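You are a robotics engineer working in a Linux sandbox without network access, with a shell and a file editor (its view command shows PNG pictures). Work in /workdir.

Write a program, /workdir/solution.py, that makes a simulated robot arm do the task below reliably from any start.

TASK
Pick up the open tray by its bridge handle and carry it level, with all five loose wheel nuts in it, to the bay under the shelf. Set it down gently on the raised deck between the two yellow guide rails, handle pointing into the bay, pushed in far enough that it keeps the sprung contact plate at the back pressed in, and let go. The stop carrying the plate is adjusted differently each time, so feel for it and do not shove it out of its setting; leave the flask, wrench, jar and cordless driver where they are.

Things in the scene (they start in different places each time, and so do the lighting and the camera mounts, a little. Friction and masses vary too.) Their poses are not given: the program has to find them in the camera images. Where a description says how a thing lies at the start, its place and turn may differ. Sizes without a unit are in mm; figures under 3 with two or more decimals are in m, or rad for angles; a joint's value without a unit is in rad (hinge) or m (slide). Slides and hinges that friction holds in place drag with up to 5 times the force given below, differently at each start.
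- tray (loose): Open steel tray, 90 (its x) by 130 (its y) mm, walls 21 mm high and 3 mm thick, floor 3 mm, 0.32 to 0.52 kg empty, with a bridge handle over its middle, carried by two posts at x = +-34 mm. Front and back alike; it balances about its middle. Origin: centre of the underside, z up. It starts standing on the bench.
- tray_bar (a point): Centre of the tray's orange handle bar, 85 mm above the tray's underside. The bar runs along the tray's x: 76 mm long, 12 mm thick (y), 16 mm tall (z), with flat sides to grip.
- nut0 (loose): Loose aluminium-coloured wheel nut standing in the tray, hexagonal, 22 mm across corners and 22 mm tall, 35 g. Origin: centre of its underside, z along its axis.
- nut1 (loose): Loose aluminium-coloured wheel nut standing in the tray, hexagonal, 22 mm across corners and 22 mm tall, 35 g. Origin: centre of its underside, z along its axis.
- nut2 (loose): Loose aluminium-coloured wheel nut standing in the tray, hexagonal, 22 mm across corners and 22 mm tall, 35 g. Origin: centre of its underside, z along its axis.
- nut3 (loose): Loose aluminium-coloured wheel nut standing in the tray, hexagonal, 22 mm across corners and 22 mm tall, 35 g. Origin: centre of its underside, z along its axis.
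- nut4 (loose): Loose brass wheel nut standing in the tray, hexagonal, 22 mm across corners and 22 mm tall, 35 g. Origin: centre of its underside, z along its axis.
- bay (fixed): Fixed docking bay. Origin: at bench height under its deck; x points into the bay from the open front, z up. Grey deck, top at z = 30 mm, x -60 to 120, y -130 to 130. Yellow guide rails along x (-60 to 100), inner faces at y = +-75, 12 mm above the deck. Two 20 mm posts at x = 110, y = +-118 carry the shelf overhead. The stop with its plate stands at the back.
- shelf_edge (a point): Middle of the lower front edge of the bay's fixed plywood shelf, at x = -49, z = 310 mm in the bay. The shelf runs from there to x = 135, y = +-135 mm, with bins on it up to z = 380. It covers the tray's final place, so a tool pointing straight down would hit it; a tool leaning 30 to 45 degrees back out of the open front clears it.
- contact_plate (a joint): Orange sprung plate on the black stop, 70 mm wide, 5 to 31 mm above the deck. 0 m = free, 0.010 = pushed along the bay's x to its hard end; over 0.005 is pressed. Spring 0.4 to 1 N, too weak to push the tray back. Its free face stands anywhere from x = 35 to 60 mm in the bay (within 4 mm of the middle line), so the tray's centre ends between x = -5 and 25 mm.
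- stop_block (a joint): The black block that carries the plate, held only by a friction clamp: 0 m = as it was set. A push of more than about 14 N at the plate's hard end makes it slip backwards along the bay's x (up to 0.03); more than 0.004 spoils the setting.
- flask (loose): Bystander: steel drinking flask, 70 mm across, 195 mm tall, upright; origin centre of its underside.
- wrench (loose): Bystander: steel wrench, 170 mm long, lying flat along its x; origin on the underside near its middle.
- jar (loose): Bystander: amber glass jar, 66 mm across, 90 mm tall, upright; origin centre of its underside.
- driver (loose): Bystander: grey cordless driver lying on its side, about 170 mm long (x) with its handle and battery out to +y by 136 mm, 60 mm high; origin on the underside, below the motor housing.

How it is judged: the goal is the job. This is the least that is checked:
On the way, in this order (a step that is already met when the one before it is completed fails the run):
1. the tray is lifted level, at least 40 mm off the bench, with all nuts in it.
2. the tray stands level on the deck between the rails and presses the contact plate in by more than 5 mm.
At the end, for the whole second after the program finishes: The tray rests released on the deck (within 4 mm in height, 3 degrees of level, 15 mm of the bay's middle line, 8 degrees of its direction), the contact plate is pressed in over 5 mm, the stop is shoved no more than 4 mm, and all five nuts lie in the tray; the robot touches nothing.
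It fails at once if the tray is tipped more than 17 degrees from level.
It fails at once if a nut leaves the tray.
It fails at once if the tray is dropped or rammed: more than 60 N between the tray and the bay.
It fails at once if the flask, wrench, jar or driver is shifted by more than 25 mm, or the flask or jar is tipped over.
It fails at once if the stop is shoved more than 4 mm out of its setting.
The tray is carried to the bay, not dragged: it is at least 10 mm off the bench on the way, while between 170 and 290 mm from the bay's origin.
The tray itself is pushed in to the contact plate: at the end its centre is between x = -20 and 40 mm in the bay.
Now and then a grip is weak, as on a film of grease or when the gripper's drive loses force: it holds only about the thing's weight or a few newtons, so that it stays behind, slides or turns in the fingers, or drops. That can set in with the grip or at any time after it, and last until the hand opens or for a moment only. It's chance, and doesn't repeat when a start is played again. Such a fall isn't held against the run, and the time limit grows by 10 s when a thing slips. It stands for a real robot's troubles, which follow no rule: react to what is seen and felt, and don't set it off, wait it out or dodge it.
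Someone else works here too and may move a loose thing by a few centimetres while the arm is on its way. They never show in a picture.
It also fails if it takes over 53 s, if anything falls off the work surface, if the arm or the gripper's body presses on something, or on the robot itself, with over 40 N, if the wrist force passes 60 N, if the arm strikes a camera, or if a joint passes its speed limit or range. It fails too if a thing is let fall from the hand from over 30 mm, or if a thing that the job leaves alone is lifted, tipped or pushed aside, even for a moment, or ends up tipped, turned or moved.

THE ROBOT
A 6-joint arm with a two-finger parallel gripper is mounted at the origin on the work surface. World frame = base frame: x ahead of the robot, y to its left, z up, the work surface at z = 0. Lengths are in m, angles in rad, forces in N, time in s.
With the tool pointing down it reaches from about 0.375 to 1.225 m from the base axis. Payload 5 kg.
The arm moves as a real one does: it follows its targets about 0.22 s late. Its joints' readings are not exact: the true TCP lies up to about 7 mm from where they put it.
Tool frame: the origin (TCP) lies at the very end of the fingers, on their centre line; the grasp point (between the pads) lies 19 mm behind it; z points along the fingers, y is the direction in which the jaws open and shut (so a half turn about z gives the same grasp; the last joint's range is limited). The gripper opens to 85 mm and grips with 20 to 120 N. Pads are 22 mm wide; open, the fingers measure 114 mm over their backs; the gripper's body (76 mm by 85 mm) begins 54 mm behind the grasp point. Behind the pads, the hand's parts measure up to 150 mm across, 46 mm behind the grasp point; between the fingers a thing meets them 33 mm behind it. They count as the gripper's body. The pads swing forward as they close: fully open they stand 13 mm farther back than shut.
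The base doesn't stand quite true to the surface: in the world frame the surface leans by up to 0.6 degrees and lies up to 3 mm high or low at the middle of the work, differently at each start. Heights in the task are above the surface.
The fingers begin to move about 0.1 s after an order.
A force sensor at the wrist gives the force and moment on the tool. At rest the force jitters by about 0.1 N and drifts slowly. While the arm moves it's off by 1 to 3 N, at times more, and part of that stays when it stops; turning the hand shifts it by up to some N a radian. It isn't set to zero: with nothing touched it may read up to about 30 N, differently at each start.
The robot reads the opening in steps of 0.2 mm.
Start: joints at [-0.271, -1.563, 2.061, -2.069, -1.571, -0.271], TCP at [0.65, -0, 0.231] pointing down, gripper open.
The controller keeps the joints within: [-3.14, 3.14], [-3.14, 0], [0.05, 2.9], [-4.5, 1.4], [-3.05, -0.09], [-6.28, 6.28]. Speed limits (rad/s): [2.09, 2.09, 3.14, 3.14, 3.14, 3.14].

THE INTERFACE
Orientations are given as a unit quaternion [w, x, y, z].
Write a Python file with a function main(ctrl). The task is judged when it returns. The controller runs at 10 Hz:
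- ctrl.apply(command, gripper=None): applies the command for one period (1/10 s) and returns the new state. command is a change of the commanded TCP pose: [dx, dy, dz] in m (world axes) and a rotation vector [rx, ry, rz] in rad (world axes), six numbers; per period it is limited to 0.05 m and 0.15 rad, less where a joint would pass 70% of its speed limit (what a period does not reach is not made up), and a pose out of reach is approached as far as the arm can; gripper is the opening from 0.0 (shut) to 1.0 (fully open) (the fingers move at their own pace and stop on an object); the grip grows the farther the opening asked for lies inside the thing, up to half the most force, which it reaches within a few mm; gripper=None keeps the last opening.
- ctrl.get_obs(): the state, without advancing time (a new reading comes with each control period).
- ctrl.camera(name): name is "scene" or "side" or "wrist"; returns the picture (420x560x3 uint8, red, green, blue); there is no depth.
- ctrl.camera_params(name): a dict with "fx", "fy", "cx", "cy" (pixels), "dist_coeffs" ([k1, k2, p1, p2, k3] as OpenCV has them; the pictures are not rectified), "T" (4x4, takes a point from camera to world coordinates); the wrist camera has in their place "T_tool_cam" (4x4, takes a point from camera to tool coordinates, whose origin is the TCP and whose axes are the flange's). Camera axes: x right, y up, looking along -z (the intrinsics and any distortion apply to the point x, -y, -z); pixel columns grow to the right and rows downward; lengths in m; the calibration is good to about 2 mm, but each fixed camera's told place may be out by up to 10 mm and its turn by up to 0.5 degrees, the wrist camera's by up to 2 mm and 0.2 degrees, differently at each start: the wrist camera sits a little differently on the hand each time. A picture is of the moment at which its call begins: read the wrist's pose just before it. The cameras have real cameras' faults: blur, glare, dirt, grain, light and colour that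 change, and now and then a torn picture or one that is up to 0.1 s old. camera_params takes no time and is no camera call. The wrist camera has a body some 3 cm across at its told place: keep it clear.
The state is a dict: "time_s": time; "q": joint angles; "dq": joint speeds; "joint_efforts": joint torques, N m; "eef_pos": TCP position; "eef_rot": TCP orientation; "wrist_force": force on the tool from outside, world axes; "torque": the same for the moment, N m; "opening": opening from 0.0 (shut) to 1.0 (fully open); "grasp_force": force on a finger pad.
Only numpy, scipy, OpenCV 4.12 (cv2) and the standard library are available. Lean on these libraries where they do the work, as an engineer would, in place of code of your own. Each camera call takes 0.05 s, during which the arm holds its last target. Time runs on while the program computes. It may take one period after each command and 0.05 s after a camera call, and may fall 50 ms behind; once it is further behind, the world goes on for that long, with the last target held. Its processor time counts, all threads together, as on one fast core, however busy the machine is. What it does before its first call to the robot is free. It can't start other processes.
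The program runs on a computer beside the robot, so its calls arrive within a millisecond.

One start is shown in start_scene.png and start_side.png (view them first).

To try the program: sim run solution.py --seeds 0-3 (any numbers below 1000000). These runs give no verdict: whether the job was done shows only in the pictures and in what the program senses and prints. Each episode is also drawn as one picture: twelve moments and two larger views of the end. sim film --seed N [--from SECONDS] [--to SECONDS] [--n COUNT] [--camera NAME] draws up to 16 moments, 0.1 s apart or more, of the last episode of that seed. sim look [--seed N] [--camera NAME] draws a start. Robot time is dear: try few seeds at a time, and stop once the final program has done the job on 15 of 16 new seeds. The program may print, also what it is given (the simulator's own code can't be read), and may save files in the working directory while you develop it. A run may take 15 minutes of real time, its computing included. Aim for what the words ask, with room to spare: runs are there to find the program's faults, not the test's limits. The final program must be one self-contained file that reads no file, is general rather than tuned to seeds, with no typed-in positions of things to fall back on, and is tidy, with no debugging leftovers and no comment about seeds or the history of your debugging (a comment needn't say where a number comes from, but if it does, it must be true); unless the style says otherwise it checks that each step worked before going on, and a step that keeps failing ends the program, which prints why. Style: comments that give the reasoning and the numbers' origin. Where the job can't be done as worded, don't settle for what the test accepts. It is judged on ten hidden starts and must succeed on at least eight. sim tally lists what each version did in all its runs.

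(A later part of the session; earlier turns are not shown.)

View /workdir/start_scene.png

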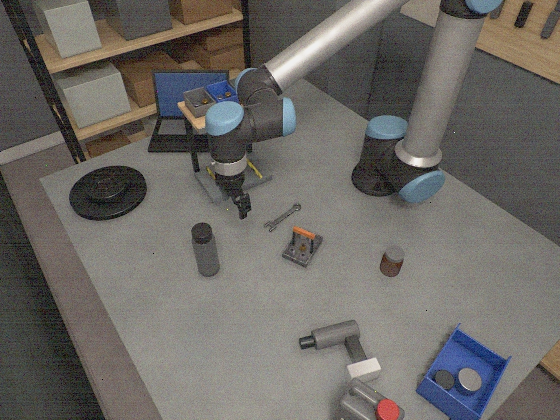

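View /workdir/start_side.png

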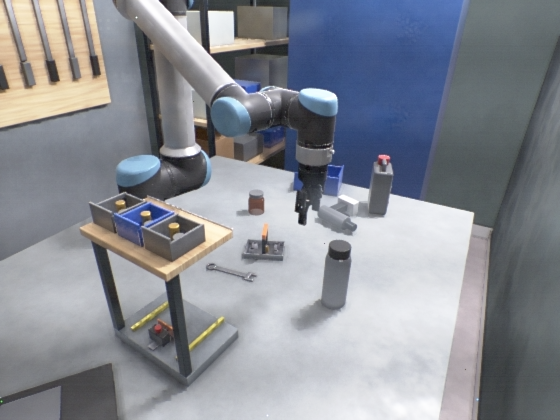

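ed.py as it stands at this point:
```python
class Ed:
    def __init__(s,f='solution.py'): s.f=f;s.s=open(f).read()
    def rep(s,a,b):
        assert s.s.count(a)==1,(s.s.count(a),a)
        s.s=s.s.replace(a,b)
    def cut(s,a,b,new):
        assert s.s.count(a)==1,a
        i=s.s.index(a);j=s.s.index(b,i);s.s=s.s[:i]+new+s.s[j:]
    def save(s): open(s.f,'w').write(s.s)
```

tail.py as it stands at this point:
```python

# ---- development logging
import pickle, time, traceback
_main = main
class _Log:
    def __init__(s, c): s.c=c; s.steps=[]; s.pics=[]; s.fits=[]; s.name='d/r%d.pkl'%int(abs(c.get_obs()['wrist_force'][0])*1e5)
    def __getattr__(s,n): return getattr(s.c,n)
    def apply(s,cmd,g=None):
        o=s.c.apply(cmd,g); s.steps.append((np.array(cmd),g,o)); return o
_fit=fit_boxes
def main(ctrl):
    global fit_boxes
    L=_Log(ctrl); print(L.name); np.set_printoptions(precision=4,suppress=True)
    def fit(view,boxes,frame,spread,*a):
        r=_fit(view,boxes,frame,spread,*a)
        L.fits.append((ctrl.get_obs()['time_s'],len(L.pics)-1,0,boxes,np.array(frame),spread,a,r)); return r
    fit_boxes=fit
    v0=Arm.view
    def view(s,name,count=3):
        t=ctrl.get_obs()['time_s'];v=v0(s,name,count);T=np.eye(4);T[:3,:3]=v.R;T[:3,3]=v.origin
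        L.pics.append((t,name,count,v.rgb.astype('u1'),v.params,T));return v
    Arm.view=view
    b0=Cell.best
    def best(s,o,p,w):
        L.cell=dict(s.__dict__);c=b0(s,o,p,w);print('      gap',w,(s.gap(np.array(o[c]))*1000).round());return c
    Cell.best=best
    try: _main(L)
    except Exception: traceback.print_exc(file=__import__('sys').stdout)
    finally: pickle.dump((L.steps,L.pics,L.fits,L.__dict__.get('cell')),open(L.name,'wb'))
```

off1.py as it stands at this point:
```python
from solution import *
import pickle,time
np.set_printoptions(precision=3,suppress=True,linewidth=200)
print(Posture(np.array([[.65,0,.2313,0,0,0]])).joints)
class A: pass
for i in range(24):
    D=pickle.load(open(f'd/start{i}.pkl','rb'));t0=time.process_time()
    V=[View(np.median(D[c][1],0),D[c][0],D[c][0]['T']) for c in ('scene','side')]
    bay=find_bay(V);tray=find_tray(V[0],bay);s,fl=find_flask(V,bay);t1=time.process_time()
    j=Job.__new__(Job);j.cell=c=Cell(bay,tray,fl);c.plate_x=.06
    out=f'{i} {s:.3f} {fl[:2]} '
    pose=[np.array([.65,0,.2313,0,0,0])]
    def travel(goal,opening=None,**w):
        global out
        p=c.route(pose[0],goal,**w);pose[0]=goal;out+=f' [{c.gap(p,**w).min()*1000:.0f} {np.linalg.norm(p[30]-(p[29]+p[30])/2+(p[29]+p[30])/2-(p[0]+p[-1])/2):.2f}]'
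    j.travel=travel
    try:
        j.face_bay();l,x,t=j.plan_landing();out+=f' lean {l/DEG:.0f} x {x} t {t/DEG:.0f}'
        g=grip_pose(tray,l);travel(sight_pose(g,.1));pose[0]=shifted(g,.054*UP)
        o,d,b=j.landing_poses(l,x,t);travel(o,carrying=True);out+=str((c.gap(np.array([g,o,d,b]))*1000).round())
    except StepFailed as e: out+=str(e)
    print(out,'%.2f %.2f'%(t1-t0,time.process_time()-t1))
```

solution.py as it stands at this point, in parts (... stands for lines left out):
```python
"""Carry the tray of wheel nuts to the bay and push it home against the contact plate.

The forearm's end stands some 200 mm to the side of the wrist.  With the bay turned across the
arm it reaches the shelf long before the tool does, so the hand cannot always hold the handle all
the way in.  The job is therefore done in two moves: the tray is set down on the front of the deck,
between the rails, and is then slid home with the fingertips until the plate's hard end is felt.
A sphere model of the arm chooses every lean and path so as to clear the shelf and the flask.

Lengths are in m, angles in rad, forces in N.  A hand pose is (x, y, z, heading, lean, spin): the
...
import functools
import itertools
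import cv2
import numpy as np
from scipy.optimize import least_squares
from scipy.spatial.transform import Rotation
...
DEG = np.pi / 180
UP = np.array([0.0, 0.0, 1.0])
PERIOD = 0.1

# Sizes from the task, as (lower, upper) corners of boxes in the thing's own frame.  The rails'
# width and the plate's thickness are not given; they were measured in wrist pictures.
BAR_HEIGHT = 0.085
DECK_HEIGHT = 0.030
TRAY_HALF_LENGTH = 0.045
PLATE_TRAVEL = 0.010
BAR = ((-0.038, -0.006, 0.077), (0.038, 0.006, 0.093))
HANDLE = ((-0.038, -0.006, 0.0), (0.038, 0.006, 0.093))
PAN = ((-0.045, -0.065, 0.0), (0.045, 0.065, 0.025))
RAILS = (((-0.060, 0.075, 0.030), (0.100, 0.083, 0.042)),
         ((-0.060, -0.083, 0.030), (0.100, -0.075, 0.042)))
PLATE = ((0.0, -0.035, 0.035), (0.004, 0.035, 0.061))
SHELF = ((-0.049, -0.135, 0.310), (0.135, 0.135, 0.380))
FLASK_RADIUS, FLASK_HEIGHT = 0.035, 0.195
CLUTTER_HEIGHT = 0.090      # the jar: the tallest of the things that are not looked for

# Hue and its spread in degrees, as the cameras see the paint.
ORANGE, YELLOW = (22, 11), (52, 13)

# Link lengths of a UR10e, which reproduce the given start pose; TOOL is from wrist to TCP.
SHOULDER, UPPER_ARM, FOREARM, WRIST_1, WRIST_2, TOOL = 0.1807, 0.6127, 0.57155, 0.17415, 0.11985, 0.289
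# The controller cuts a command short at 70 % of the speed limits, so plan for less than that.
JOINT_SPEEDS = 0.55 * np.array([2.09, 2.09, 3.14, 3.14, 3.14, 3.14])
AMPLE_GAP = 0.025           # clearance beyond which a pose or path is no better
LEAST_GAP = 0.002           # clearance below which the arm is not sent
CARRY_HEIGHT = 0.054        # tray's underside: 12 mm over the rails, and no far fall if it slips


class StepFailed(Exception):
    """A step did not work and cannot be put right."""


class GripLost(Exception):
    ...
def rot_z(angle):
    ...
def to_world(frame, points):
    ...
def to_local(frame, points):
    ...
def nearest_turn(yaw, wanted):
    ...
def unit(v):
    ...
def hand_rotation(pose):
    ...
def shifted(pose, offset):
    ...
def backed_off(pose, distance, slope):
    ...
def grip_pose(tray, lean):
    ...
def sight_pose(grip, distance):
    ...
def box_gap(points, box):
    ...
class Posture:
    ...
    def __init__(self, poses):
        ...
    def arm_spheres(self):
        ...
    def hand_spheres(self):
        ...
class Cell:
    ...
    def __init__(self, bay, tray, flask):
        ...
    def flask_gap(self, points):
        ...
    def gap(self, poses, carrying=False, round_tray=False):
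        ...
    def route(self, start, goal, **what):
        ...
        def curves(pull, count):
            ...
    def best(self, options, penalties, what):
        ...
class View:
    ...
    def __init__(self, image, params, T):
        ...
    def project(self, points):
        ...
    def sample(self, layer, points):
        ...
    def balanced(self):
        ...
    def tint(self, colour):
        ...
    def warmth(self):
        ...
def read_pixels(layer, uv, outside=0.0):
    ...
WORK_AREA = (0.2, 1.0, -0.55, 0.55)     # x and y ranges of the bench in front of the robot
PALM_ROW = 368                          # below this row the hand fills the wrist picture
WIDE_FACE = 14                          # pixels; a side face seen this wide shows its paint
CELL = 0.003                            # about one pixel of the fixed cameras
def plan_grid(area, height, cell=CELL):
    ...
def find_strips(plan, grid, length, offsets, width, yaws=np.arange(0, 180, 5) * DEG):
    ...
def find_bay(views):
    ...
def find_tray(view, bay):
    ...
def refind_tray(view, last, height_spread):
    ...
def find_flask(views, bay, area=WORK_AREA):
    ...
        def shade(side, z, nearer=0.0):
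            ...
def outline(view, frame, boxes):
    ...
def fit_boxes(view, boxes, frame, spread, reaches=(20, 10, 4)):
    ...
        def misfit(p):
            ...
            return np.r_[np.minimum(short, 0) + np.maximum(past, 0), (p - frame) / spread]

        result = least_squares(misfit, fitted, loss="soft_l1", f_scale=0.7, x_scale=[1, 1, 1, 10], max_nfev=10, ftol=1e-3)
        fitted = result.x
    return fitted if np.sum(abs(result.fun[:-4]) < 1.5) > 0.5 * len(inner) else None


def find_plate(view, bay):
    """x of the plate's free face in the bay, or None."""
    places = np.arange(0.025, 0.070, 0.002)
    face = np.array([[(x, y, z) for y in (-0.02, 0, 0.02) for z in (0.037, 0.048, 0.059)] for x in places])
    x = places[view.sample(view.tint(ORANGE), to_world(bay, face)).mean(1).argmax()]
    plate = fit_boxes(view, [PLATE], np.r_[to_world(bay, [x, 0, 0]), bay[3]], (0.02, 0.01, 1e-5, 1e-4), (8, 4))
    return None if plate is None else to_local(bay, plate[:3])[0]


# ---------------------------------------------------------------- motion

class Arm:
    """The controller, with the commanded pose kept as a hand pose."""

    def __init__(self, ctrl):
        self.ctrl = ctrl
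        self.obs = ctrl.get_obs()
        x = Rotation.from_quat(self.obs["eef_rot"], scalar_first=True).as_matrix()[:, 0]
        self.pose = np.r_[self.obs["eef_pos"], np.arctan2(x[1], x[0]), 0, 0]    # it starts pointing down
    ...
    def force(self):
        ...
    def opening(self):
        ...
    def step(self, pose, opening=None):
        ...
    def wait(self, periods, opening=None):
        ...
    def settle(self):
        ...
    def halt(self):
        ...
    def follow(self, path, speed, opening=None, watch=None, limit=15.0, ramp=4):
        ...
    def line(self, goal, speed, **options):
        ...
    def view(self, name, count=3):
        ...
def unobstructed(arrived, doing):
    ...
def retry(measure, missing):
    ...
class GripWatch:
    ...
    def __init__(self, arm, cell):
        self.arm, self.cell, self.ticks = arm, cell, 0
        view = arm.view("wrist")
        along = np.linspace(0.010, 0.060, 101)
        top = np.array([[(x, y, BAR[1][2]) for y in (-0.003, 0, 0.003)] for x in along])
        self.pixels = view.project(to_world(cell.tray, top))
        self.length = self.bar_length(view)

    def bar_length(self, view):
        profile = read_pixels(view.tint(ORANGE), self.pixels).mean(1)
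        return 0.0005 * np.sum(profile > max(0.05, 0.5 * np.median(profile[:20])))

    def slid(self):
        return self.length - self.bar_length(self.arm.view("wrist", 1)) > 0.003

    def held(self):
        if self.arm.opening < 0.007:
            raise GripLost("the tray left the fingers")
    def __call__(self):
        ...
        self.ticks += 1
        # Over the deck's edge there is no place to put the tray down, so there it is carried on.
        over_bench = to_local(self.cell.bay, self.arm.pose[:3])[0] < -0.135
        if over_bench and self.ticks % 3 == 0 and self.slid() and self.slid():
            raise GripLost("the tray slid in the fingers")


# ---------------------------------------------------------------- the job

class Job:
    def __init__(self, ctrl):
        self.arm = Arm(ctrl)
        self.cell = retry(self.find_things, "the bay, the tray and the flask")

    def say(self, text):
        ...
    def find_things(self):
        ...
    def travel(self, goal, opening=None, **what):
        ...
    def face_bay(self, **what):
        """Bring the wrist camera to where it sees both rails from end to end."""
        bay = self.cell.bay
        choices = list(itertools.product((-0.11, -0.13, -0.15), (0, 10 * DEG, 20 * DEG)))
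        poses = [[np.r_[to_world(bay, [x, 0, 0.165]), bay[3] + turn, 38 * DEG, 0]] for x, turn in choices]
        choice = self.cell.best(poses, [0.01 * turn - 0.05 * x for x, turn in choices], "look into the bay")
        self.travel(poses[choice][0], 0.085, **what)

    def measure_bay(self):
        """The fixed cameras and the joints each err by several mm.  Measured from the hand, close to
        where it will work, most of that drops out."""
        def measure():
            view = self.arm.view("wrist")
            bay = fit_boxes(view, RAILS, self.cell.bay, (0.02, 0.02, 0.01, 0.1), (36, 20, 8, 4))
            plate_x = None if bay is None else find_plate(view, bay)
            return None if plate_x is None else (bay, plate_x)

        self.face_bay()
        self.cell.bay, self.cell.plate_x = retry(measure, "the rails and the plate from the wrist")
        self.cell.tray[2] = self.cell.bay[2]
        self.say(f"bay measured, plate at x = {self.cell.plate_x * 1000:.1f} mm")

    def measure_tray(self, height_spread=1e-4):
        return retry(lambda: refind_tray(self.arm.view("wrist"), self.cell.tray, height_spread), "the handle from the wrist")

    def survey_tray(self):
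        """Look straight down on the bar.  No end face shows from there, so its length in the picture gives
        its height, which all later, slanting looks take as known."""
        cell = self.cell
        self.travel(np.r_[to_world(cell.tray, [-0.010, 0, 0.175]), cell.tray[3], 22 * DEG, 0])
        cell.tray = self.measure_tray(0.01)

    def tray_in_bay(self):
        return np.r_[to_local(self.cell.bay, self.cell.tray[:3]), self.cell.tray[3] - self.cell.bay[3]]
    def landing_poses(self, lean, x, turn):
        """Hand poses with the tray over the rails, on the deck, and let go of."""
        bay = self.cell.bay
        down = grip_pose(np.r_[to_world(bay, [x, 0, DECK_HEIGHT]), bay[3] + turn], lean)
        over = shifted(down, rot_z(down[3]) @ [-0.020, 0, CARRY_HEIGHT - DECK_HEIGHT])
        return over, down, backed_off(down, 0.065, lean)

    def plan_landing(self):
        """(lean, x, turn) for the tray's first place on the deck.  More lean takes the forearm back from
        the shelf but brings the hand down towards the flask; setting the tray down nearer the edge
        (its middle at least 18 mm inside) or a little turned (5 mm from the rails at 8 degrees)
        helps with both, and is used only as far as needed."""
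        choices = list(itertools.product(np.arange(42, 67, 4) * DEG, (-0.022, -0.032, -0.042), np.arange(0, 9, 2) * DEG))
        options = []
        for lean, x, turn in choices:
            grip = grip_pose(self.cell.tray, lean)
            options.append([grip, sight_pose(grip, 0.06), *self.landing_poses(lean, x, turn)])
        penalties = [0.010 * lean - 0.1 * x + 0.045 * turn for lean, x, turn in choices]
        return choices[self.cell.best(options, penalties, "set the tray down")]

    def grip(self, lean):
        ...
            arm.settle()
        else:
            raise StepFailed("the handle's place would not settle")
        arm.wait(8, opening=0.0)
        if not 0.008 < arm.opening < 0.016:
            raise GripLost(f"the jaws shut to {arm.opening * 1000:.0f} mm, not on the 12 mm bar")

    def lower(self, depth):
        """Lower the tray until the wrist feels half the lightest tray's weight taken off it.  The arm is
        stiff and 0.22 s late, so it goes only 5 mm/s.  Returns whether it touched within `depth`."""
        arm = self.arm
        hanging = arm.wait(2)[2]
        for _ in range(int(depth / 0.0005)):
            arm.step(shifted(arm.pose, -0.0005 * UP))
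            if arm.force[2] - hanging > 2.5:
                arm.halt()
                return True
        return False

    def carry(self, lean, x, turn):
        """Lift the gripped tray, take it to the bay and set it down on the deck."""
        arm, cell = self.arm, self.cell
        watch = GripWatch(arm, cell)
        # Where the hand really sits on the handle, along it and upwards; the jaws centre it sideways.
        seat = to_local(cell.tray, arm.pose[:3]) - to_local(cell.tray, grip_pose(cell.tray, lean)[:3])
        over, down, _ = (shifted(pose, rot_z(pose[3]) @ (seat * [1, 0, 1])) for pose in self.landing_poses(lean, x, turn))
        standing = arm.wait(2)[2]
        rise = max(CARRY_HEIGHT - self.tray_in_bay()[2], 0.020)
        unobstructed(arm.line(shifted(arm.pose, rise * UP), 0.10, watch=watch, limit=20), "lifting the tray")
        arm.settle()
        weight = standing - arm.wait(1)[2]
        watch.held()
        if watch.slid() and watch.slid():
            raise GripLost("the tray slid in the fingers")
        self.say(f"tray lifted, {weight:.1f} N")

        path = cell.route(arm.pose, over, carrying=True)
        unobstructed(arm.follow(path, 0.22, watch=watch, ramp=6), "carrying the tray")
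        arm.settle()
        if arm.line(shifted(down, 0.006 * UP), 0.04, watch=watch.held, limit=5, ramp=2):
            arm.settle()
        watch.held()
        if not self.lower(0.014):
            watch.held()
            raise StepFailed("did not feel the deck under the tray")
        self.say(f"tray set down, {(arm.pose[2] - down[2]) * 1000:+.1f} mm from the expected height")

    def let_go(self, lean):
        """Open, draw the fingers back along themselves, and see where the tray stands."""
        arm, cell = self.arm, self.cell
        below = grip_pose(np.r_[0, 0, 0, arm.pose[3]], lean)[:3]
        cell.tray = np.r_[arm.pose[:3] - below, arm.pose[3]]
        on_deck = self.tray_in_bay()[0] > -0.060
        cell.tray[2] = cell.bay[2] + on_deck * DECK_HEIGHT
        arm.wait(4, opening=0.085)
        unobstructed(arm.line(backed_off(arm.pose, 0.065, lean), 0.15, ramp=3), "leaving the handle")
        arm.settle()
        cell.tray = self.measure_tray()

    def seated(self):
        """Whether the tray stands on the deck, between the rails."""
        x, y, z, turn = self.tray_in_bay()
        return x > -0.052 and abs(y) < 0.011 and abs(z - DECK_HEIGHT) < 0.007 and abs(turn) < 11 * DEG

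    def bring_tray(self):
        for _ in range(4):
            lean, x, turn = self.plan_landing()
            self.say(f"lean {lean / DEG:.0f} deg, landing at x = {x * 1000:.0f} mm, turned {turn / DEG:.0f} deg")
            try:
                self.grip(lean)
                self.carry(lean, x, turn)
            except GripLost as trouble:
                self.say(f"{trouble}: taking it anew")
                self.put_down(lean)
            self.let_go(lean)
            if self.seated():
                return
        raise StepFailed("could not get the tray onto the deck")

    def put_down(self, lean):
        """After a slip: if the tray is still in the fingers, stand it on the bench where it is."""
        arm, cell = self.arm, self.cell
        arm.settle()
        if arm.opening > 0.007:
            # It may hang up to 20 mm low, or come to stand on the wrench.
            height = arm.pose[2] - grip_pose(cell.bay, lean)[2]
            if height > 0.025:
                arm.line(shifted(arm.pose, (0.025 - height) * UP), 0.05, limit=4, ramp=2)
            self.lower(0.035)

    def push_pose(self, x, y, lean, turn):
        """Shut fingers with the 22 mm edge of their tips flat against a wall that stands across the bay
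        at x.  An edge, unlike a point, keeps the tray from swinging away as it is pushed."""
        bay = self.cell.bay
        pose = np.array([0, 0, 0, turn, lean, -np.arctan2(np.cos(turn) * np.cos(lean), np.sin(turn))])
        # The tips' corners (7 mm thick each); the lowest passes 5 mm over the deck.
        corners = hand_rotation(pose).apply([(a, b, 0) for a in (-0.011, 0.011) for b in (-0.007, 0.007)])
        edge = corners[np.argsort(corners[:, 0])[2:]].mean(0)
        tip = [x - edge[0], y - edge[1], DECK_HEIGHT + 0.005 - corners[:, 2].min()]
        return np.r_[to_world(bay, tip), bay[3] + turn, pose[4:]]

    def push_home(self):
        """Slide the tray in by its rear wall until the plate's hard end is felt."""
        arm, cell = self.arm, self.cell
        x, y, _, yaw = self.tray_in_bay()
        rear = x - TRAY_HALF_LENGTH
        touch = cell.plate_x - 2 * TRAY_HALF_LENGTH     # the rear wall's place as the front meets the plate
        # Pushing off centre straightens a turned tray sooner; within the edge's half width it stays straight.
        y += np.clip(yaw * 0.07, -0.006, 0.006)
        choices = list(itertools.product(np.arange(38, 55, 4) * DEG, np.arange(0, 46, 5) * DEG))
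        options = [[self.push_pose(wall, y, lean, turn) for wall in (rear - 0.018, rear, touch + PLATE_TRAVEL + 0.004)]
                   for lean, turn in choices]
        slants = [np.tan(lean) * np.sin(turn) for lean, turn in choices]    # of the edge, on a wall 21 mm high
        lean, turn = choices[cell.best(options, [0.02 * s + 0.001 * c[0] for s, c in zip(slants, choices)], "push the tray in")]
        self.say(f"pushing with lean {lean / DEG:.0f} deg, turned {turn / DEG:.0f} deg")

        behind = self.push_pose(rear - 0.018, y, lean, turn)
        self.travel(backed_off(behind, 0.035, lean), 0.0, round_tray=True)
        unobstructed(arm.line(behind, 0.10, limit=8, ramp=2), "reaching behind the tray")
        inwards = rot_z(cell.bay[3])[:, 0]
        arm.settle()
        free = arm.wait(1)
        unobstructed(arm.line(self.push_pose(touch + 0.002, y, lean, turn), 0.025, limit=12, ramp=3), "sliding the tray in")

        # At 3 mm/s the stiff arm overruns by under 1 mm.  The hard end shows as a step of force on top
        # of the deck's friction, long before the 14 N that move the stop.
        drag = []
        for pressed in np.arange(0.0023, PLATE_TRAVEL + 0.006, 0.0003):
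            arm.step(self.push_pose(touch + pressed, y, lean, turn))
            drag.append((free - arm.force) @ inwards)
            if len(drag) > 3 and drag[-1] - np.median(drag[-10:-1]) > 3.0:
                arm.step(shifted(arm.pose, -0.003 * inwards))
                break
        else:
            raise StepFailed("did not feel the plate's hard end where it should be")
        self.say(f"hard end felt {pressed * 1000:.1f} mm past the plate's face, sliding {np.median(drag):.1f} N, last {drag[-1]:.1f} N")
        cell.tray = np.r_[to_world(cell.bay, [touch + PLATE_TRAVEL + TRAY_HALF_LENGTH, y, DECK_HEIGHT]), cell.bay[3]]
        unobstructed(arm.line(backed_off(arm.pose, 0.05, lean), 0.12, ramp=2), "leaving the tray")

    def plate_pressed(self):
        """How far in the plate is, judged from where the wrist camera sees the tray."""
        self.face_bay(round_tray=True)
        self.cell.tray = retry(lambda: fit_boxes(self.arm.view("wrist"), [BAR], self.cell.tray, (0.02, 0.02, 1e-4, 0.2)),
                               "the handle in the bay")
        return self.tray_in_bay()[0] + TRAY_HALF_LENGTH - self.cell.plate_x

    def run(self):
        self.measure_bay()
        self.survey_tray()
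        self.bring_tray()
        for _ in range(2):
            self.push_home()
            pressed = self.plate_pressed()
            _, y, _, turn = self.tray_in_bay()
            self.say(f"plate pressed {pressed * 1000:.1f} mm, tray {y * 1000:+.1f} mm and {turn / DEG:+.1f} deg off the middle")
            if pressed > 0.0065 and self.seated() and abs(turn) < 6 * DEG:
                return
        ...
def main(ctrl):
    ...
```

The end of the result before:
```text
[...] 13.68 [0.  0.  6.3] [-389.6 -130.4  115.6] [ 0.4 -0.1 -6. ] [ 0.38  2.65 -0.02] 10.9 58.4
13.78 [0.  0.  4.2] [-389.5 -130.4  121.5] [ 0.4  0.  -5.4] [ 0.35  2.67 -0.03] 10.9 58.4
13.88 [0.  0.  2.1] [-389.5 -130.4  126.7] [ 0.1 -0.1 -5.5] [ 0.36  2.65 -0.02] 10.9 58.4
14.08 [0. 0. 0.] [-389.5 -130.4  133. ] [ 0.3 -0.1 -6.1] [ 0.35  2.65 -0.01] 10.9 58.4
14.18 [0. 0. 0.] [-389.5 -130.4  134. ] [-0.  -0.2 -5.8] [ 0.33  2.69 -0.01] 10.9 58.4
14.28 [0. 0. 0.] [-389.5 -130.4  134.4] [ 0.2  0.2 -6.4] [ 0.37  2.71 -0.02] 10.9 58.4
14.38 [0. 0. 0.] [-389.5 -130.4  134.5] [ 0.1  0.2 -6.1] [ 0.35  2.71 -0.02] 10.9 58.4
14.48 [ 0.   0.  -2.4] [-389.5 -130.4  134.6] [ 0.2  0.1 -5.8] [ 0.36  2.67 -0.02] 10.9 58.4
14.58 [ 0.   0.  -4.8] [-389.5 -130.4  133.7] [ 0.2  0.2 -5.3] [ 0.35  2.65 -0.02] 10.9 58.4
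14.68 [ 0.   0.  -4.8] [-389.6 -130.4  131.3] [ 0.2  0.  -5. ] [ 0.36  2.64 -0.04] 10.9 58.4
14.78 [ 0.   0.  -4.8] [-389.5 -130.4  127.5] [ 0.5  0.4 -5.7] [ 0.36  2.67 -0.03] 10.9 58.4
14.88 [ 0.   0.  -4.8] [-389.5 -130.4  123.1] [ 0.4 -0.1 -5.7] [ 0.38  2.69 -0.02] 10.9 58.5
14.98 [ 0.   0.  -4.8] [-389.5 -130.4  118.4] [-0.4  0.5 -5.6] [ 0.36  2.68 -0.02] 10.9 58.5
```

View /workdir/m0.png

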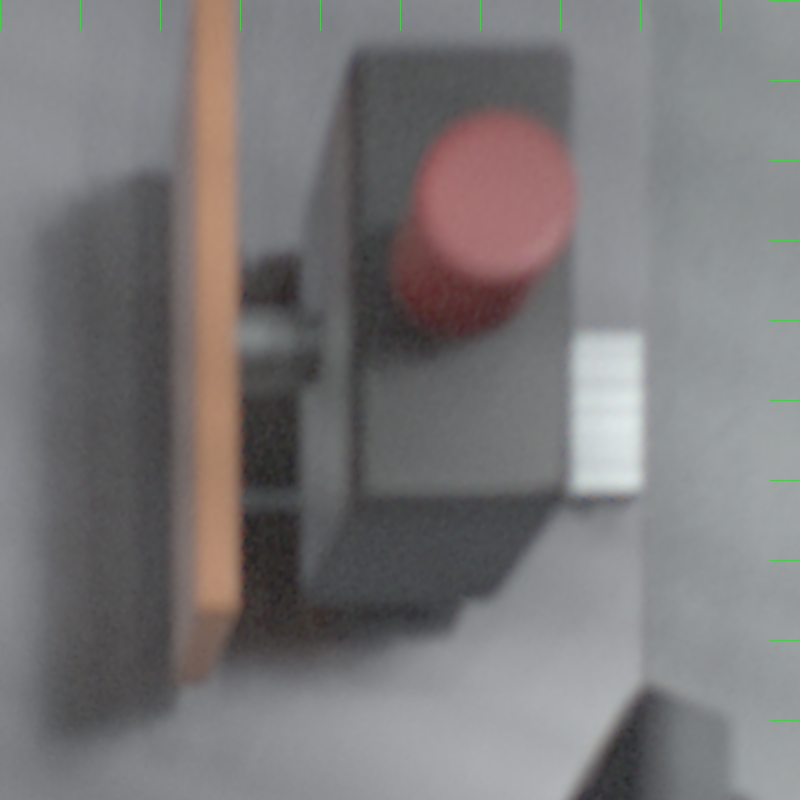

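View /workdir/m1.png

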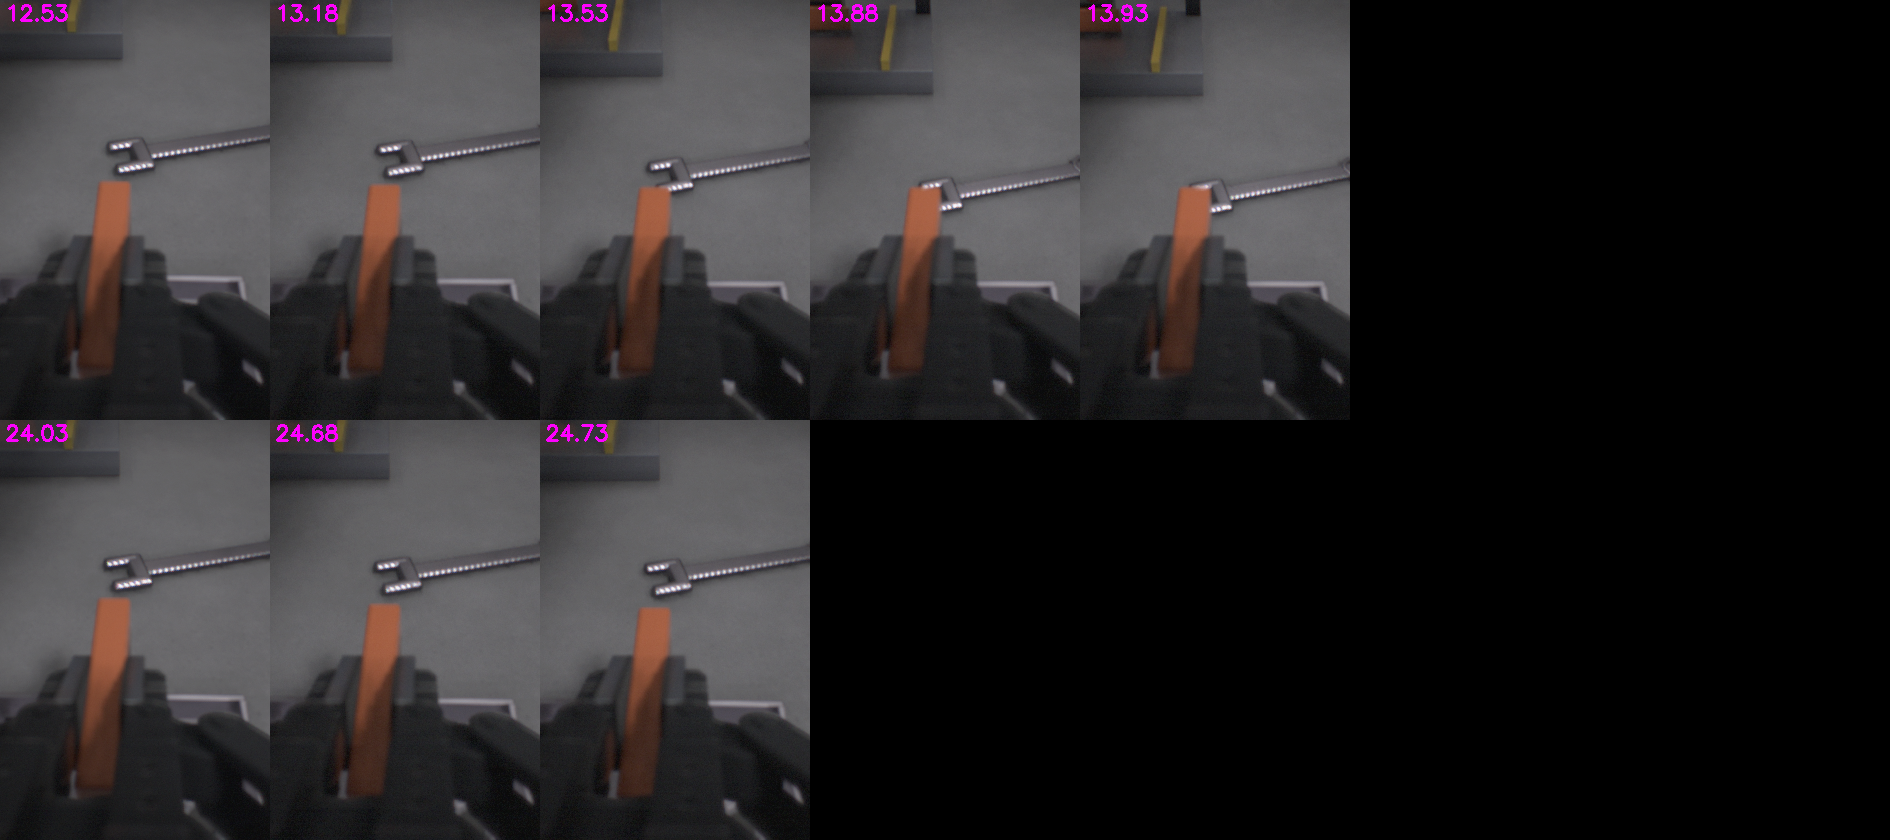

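```bash
cd /workdir; python3 - <<'E'
from ed import Ed
e=Ed()
e.cut('The forearm\'s end stands','Lengths are in m','''Two things about the cell shape the method.

The forearm's end stands some 200 mm to the side of the wrist.  With the bay turned across the arm
it reaches the shelf long before the tool does, so the hand cannot always hold the handle all the
way in.  The tray is therefore set down on the front of the deck, between the rails, and then slid
home with the fingertips.  A sphere model of the arm chooses each lean and path so as to clear the
shelf and the flask.

The stop sits on a metal strip that ends 4.5 mm behind the plate's free face, so a tray lying flat
and square on the deck meets the strip before the plate counts as pressed.  The strip is 20 mm wide
and the plate 70 mm, so the tray is docked turned by 5 degrees: it still lies flat and clear of the
rails, and presses the plate's end in by 4.5 + 25 tan 5 = 6.7 mm.

''')
e.rep('PLATE_TRAVEL = 0.010\n','')
e.rep('PLATE = ((0.0, -0.035, 0.035), (0.004, 0.035, 0.061))\n','PLATE_TOP, PLATE_THICKNESS = 0.061, 0.004\n')
e.rep('''# Hue and its''','''STRIP_SETBACK = 0.0045      # felt with the tray: 5.5 mm short of the plate's hard end
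STRIP_HALF_WIDTH = 0.010    # measured in a wrist picture
DOCK_TURN = 5 * DEG         # between the 1.2 degrees that just press the plate and the 8 allowed

# Hue and its''')
e.rep('not looked for\n\nSTRIP','not looked for\nSTRIP')
e.cut('def find_plate','# ---------------------------------------------------------------- motion','''def find_plate(view, bay):
    """x of the plate's face in the bay, or None.  It is taken from the top rear edge, which stands out
    against the black block and shows to both sides of the handle once the tray is in."""
    step = 0.0005
    x, y = np.meshgrid(np.arange(0.032, 0.080, step), np.linspace(-0.030, 0.030, 31))
    paint = view.sample(view.warmth(), to_world(bay, np.stack([x, y, np.full_like(x, PLATE_TOP)], -1)))
    fall = np.median(paint[:, :-4] - paint[:, 4:], axis=0)
    if fall.max() < 4:
        return None
    weight = np.maximum(fall - 0.6 * fall.max(), 0) * (abs(np.arange(len(fall)) - fall.argmax()) < 5)
    return np.average(x[0, 2:-2], weights=weight) - PLATE_THICKNESS


''')
e.cut('    def measure_bay','    def measure_tray','''    def measure_bay(self):
        """(bay frame, plate's x, picture).  The fixed cameras and the joints each err by several mm;
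        measured from the hand, close to where it will work, most of that drops out."""
        def measure():
            view = self.arm.view("wrist")
            bay = fit_boxes(view, RAILS, self.cell.bay, (0.02, 0.02, 0.01, 0.1), (36, 20, 8, 4))
            plate_x = None if bay is None else find_plate(view, bay)
            return None if plate_x is None else (bay, plate_x, view)

        return retry(measure, "the rails and the plate from the wrist")

    def survey_bay(self):
        cell = self.cell
        self.face_bay()
        cell.bay, cell.plate_x, _ = self.measure_bay()
        cell.tray[2] = cell.bay[2]
        if not 0.030 < cell.plate_x < 0.065:
            raise StepFailed(f"the plate was seen at x = {cell.plate_x * 1000:.0f} mm, outside its range")
        self.say(f"bay measured, plate at x = {cell.plate_x * 1000:.1f} mm")

''')
e.rep('''        over = shifted(down, rot_z(down[3]) @ [-0.020, 0, CARRY_HEIGHT - DECK_HEIGHT])
        return over, down,''','''        return shifted(down, (CARRY_HEIGHT - DECK_HEIGHT) * UP), down,''')
e.rep('or a little turned (5 mm from the rails at 8 degrees)','or turned further (4 mm from the rails at 8 degrees)')
e.rep('''(-0.022, -0.032, -0.042), np.arange(0, 9, 2) * DEG))''','''(-0.022, -0.032, -0.042),
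                                         DOCK_TURN + np.array([0, 1.5, 3]) * DEG))''')
e.rep('0.045 * turn for','0.08 * turn for')
e.cut('    def lower(self','    def carry','''    def lower(self, brisk, slow):
        """Lower the tray until the wrist feels half the lightest tray's weight taken off it, and return
        whether it did.  The arm is stiff (10 N/mm) and late, so it goes 12 mm/s over the distance `brisk`,
        where no touch is expected, and 5 mm/s over the distance `slow`."""
        arm = self.arm
        hanging = arm.wait(1)[2]
        for drop in [0.0012] * int(max(brisk, 0) / 0.0012) + [0.0005] * int(slow / 0.0005):
            arm.step(shifted(arm.pose, -drop * UP))
            if arm.force[2] - hanging > 2.5:
                arm.halt()
                return True
            if arm.opening < SHUT:
                break
        return False

''')
e.cut('    def carry','    def let_go','''    def carry(self, lean, x, turn):
        """Lift the gripped tray, take it to the bay and set it down on the deck."""
        arm, cell = self.arm, self.cell
        watch = GripWatch(arm, cell)
        # Where the hand really sits on the handle, along it and upwards; the jaws centre it sideways.
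        seat = to_local(cell.tray, arm.pose[:3]) - to_local(cell.tray, grip_pose(cell.tray, lean)[:3])
        over, down, _ = (shifted(pose, rot_z(pose[3]) @ (seat * [1, 0, 1])) for pose in self.landing_poses(lean, x, turn))
        lifted = shifted(arm.pose, max(CARRY_HEIGHT - self.tray_in_bay()[2] * self.on_deck(), 0) * UP)
        path = cell.route(lifted, over, carrying=True)
        standing = arm.wait(1)[2]
        try:
            unobstructed(arm.line(lifted, 0.10, watch=watch, limit=20), "lifting the tray")
            arm.settle()
            weight = standing - arm.force[2]
            watch.look()
            if weight < 2.0:    # the lightest tray weighs 4.9 N with its nuts
                raise GripLost("the tray stayed behind")
            self.say(f"tray lifted, {weight:.1f} N")
            unobstructed(arm.follow(path, 0.22, watch=watch, ramp=6), "carrying the tray")
        except GripLost:
            self.put_down(lifted, watch)
            raise
        arm.settle()
        if not self.lower(over[2] - down[2] - 0.004, 0.012):
            watch.feel()
            raise StepFailed("did not feel the deck under the tray")
        self.say(f"tray set down, {(arm.pose[2] - down[2]) * 1000:+.1f} mm from the expected height")

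    def put_down(self, lifted, watch):
        """After a slip: if the tray is still in the fingers, stand it on the bench.  That is done on the
        spot, unless the hand would come down on the flask; then it goes back to where it was lifted."""
        arm, cell = self.arm, self.cell
        arm.settle()
        if arm.opening < SHUT:
            return
        height = CARRY_HEIGHT + arm.pose[2] - lifted[2] - DECK_HEIGHT * self.on_deck()
        if cell.gap(shifted(arm.pose, -height * UP)) < 0.010 < np.linalg.norm(arm.pose[:2] - lifted[:2]):
            unobstructed(arm.follow(cell.route(arm.pose, lifted, carrying=True), 0.22), "taking the tray back")
            arm.settle()
        height -= watch.sag()
        if height > 0.018:      # stay clear of the wrench, which may lie underneath
            arm.line(shifted(arm.pose, (0.018 - height) * UP), 0.08, limit=4, ramp=2)
            arm.settle()
        self.lower(min(height, 0.018) - 0.005, 0.025)

''')
e.cut('    def let_go','        arm.wait(4','''    def on_deck(self):
        return self.tray_in_bay()[0] > RAILS[0][0][0]

    def let_go(self, lean):
        """Open, draw the fingers back along themselves, and see where the tray stands."""
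        arm, cell = self.arm, self.cell
        cell.tray = np.r_[arm.pose[:3] - grip_pose(np.r_[0, 0, 0, arm.pose[3]], lean)[:3], arm.pose[3]]
        near_start = np.linalg.norm(cell.tray[:2] - self.start[:2]) < np.linalg.norm(cell.tray[:2] - cell.bay[:2])
        cell.tray[2] = self.start[2] if near_start else cell.bay[2] + DECK_HEIGHT * self.on_deck()
''')
e.rep('        cell.tray = self.measure_tray(0.01)','        self.start = cell.tray = self.measure_tray(0.01)')
e.cut('    def seated','def main','''    def seated(self):
        """Whether the tray stands on the deck between the rails, near enough the docking turn for the
        push to bring it there."""
        x, y, _, turn = self.tray_in_bay()
        return x > -0.052 and abs(y) < 0.010 and -2.5 * DEG < turn - DOCK_TURN < 4.5 * DEG

    def bring_tray(self):
        for _ in range(5):
            lean, x, turn = self.plan_landing()
            self.say(f"lean {lean / DEG:.0f} deg, landing at x = {x * 1000:.0f} mm, turned {turn / DEG:.1f} deg")
            try:
                self.grip(lean)
                self.carry(lean, x, turn)
            except GripLost as trouble:
                self.say(str(trouble))
            self.let_go(lean)
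            if self.seated():
                return
        raise StepFailed("could not get the tray onto the deck")

    def push_pose(self, x, y, lean, turn):
        """Shut fingers with the 22 mm edge of their tips flat against the rear wall, at (x, y) in the bay,
        of a tray at the docking turn.  An edge, unlike a point, holds the tray at that turn as it slides."""
        bay = self.cell.bay
        wall = np.r_[to_world(bay, [x, y, DECK_HEIGHT]), bay[3] + DOCK_TURN]
        pose = np.array([0, 0, 0, turn, lean, -np.arctan2(np.cos(turn) * np.cos(lean), np.sin(turn))])
        # The tips' corners (7 mm thick each); the lowest passes 5 mm over the deck.
        corners = hand_rotation(pose).apply([(a, b, 0) for a in (-0.011, 0.011) for b in (-0.007, 0.007)])
        edge = corners[np.argsort(corners[:, 0])[2:]].mean(0)
        return np.r_[to_world(wall, [-edge[0], -edge[1], 0.005 - corners[:, 2].min()]), wall[3] + turn, pose[4:]]

    def push_home(self):
        """Slide the tray in by its rear wall until it is felt to come up against the stop."""
        arm, cell = self.arm, self.cell
        x, y, _, yaw = self.tray_in_bay()
        half = TRAY_HALF_LENGTH / np.cos(DOCK_TURN)
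        rear = x - half
        home = cell.plate_x + STRIP_SETBACK - STRIP_HALF_WIDTH * np.tan(DOCK_TURN) - 2 * half
        # Pushing off centre corrects the turn sooner; within the edge's half width it then stays put.
        line = y + np.clip(0.08 * (yaw - DOCK_TURN), -0.005, 0.005)
        choices = list(itertools.product(np.arange(38, 55, 4) * DEG, np.arange(0, 41, 5) * DEG))
        options = [[self.push_pose(wall, line, *choice) for wall in (rear - 0.015, rear, home + 0.005)] for choice in choices]
        # Coming in from the side slants the edge on a wall that is only 21 mm high.
        penalties = [0.02 * np.tan(lean) * np.sin(turn) + 0.001 * lean for lean, turn in choices]
        choice = cell.best(options, penalties, "push the tray in")
        (lean, turn), behind = choices[choice], options[choice][0]
        self.say(f"pushing with lean {lean / DEG:.0f} deg, turned {turn / DEG:.0f} deg")

        self.travel(backed_off(behind, 0.030, lean), 0.0, round_tray=True)
        unobstructed(arm.line(behind, 0.10, limit=8, ramp=2), "reaching behind the tray")
        arm.settle()
        # The turned hand may be 5 mm from where the pictures put it, so the last stretch is felt.
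        unobstructed(arm.line(self.push_pose(home - 0.005, line, lean, turn), 0.025, limit=10, ramp=3), "sliding the tray in")

        # The end shows as a step of force on top of the deck's friction and the spring.  At 3 mm/s
        # the force stays well below the 14 N that could move the stop.
        inwards = rot_z(cell.bay[3])[:, 0]
        drag = []
        for beyond in np.arange(-0.0047, 0.012, 0.0003):
            arm.step(self.push_pose(home + beyond, line, lean, turn))
            drag.append(-arm.force @ inwards)
            if len(drag) > 2 and drag[-1] - np.median(drag[-10:-1]) > 2.5:
                arm.step(shifted(arm.pose, -0.003 * inwards))
                break
        else:
            raise StepFailed("did not feel the stop where it should be")
        self.say(f"stop felt {beyond * 1000:+.1f} mm from where it was seen")
        cell.tray = np.r_[to_world(cell.bay, [home + half, y, DECK_HEIGHT]), cell.bay[3] + DOCK_TURN]
        unobstructed(arm.line(backed_off(arm.pose, 0.05, lean), 0.12, ramp=2), "leaving the tray")

    def docked(self):
        """Look from clear of the tray: is the plate in by more than 5 mm, with the tray well placed?"""
        cell = self.cell
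        self.face_bay(round_tray=True)
        bay, plate_x, view = self.measure_bay()
        tray = refind_tray(view, cell.tray, 1e-4)
        cell.tray = self.measure_tray() if tray is None else tray
        pressed, y, turn = plate_x - cell.plate_x, to_local(bay, cell.tray[:3])[1], cell.tray[3] - bay[3]
        self.say(f"plate pressed {pressed * 1000:.1f} mm, tray {y * 1000:+.1f} mm off the middle, turned {turn / DEG:.1f} deg")
        return pressed > 0.0055 and abs(y) < 0.010 and abs(turn) < 7.5 * DEG

    def run(self):
        self.survey_bay()
        self.survey_tray()
        self.bring_tray()
        for _ in range(2):
            self.push_home()
            if self.docked():
                return
        raise StepFailed("the tray does not stand properly against the pressed plate")


''')
e.cut('    def slid(self)','# ---------------------------------------------------------------- the job','''    def slide(self):
        return self.length - self.bar_length(self.arm.view("wrist", 1))

    def sag(self):
        """How much lower the tray hangs; the camera sees the bar's end 19 degrees off the tool's axis."""
        return np.clip(self.slide() / np.tan(self.arm.pose[4] - 19 * DEG), 0, 0.025)

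    def feel(self):
        if self.arm.opening < SHUT:
            raise GripLost("the tray left the fingers")

    def look(self):
        self.feel()
        if self.slide() > 0.0035 and self.slide() > 0.0035:     # twice, as one picture may be torn
            raise GripLost("the tray slid in the fingers")

    def __call__(self):
        self.feel()
        # Over the deck's edge there is no place to put the tray down, so there it is carried on.
        if next(self.ticks) % 3 == 2 and to_local(self.cell.bay, self.arm.pose[:3])[0] < -0.135:
            self.look()


''')
e.rep('self.arm, self.cell, self.ticks = arm, cell, 0','self.arm, self.cell, self.ticks = arm, cell, itertools.count()')
e.rep('''CARRY_HEIGHT = 0.054 ''','''SHUT = 0.007                # an opening below this has no 12 mm bar in it
CARRY_HEIGHT = 0.054 ''')
e.rep('''        self.cell = retry(self.find_things, "the bay, the tray and the flask")
''','''        self.cell = retry(self.find_things, "the bay, the tray and the flask")
        self.start = self.cell.tray
''')
e.rep('max(CARRY_HEIGHT - self.tray_in_bay()[2] * self.on_deck(), 0) * UP','(CARRY_HEIGHT - DECK_HEIGHT * self.on_deck()) * UP')
e.save()
e=Ed('tail.py')
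e.rep('    b0=Cell.best','''    s0=GripWatch.slide;SL=[]
    def slide(s):
        r=s0(s);SL.append(round(r*1000,1));return r
    GripWatch.slide=slide
    b0=Cell.best''')
e.rep("    finally: pickle","    finally: print('      slides',*SL);pickle")
e.save()
E
sed -i 's/j.face_bay();/j.face_bay();/; s/t {t\/DEG:.0f}/t {t\/DEG:.1f}/' off1.py; OMP_NUM_THREADS=1 python3 off1.py | cut -c1-170
python3 - <<'E'
import pickle;from solution import *
D=pickle.load(open('d/start0.pkl','rb'));V=[View(D[c][1][0],D[c][0],D[c][0]['T']) for c in ('scene','side')]
print('bottle cap',least_squares(lambda p:np.r_[V[0].project(p)-[386,405],V[1].project(p)-[379,156]],[.7,.6,.2]).x)
E
```

```text
[[-0.271 -1.564  2.062 -2.069 -1.571 -0.271]]
0 0.039 [0.695 0.05 ]  [27 0.06] lean 62 x -0.042 t 6.5 [27 0.04] [4 0.00][77.  4.  4.  5.] 0.48 0.03
1 0.021 [0.775 0.085]  [37 0.02] lean 50 x -0.022 t 5.0 [56 0.00] [25 0.00][123.  25.  44.  54.] 0.45 0.02
2 0.032 [0.745 0.03 ]  [30 0.06] lean 66 x -0.042 t 5.0 [30 0.00] [18 0.00][59. 18. 23. 58.] 0.47 0.02
3 0.043 [0.785 0.06 ]  [59 0.02] lean 50 x -0.022 t 5.0 [62 0.00] [25 0.01][123.  25.  45.  59.] 0.50 0.02
4 0.054 [0.765 0.03 ]  [26 0.02] lean 66 x -0.022 t 5.0 [28 0.01] [33 0.00][59. 33. 47. 51.] 0.47 0.02
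5 0.033 [0.77  0.035]  [38 0.02] lean 62 x -0.022 t 5.0 [39 0.00] [40 0.00][77. 40. 58. 68.] 0.47 0.02
6 0.024 [0.76  0.085]  [25 0.02] lean 62 x -0.022 t 5.0 [37 0.04] [28 0.00][77. 34. 36. 38.] 0.46 0.02
7 0.034 [ 0.735 -0.01 ]  [26 0.05] lean 54 x -0.042 t 6.5 [26 0.09] [9 0.00][109.   9.   8.   8.] 0.45 0.03
8 0.029 [ 0.77 -0.01]  [36 0.04] lean 50 x -0.022 t 5.0 [54 0.00] [25 0.00][107.  25.  34.  48.] 0.44 0.02
9 0.031 [0.76 0.06]  [39 0.04] lean 54 x -0.022 t 5.0 [52 0.00] [34 0.00][109.  34.  53.  62.] 0.46 0.02
10 0.034 [0.74 0.07]  [32 0.05] lean 62 x -0.042 t 5.0 [32 0.04] [13 0.01][36. 13. 16. 16.] 0.48 0.03
11 0.032 [0.755 0.015]  [28 0.02] lean 66 x -0.022 t 5.0 [28 0.01] [34 0.01][59. 34. 45. 67.] 0.45 0.02
12 0.017 [0.765 0.01 ]  [40 0.02] lean 62 x -0.022 t 5.0 [40 0.01] [41 0.00][77. 41. 46. 47.] 0.46 0.02
13 0.038 [0.725 0.07 ]  [26 0.05] lean 62 x -0.032 t 5.0 [26 0.04] [22 0.01][77. 22. 22. 24.] 0.45 0.03
14 0.026 [0.805 0.035]  [75 0.01] lean 50 x -0.022 t 5.0 [75 0.00] [25 0.00][123.  25.  45.  59.] 0.44 0.02
15 0.036 [0.76 0.04]  [39 0.05] lean 66 x -0.022 t 5.0 [39 0.00] [26 0.00][59. 26. 39. 61.] 0.45 0.02
16 0.024 [0.8   0.035]  [35 0.05] lean 62 x -0.022 t 5.0 [36 0.01] [33 0.00][77. 33. 49. 65.] 0.45 0.02
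17 0.034 [ 0.74  -0.015]  [54 0.02] lean 54 x -0.022 t 5.0 [54 0.01] [34 0.01][109.  34.  53.  64.] 0.43 0.02
18 0.033 [0.74  0.075]  [-11 0.11]the shelf and the flask leave the arm no room to set the tray down (best clearance -18 mm) 0.46 0.02
19 0.040 [0.745 0.05 ]  [29 0.05] lean 66 x -0.042 t 5.0 [29 0.01] [17 0.00][59. 17. 22. 69.] 0.47 0.02
20 0.033 [0.765 0.01 ]  [37 0.05] lean 62 x -0.022 t 5.0 [37 0.00] [35 0.00][77. 35. 53. 47.] 0.47 0.02
21 0.019 [0.785 0.03 ]  [26 0.02] lean 62 x -0.022 t 5.0 [32 0.01] [26 0.00][77. 26. 44. 62.] 0.48 0.02
22 0.042 [0.7  0.04]  [42 0.01] lean 50 x -0.022 t 5.0 [66 0.01] [25 0.01][101.  25.  45.  59.] 0.47 0.02
23 0.039 [0.77  0.055]  [25 0.04] lean 66 x -0.022 t 5.0 [25 0.01] [28 0.00][59. 28. 43. 43.] 0.47 0.03
bottle cap [0.6826829  0.64616203 0.22026276]
```

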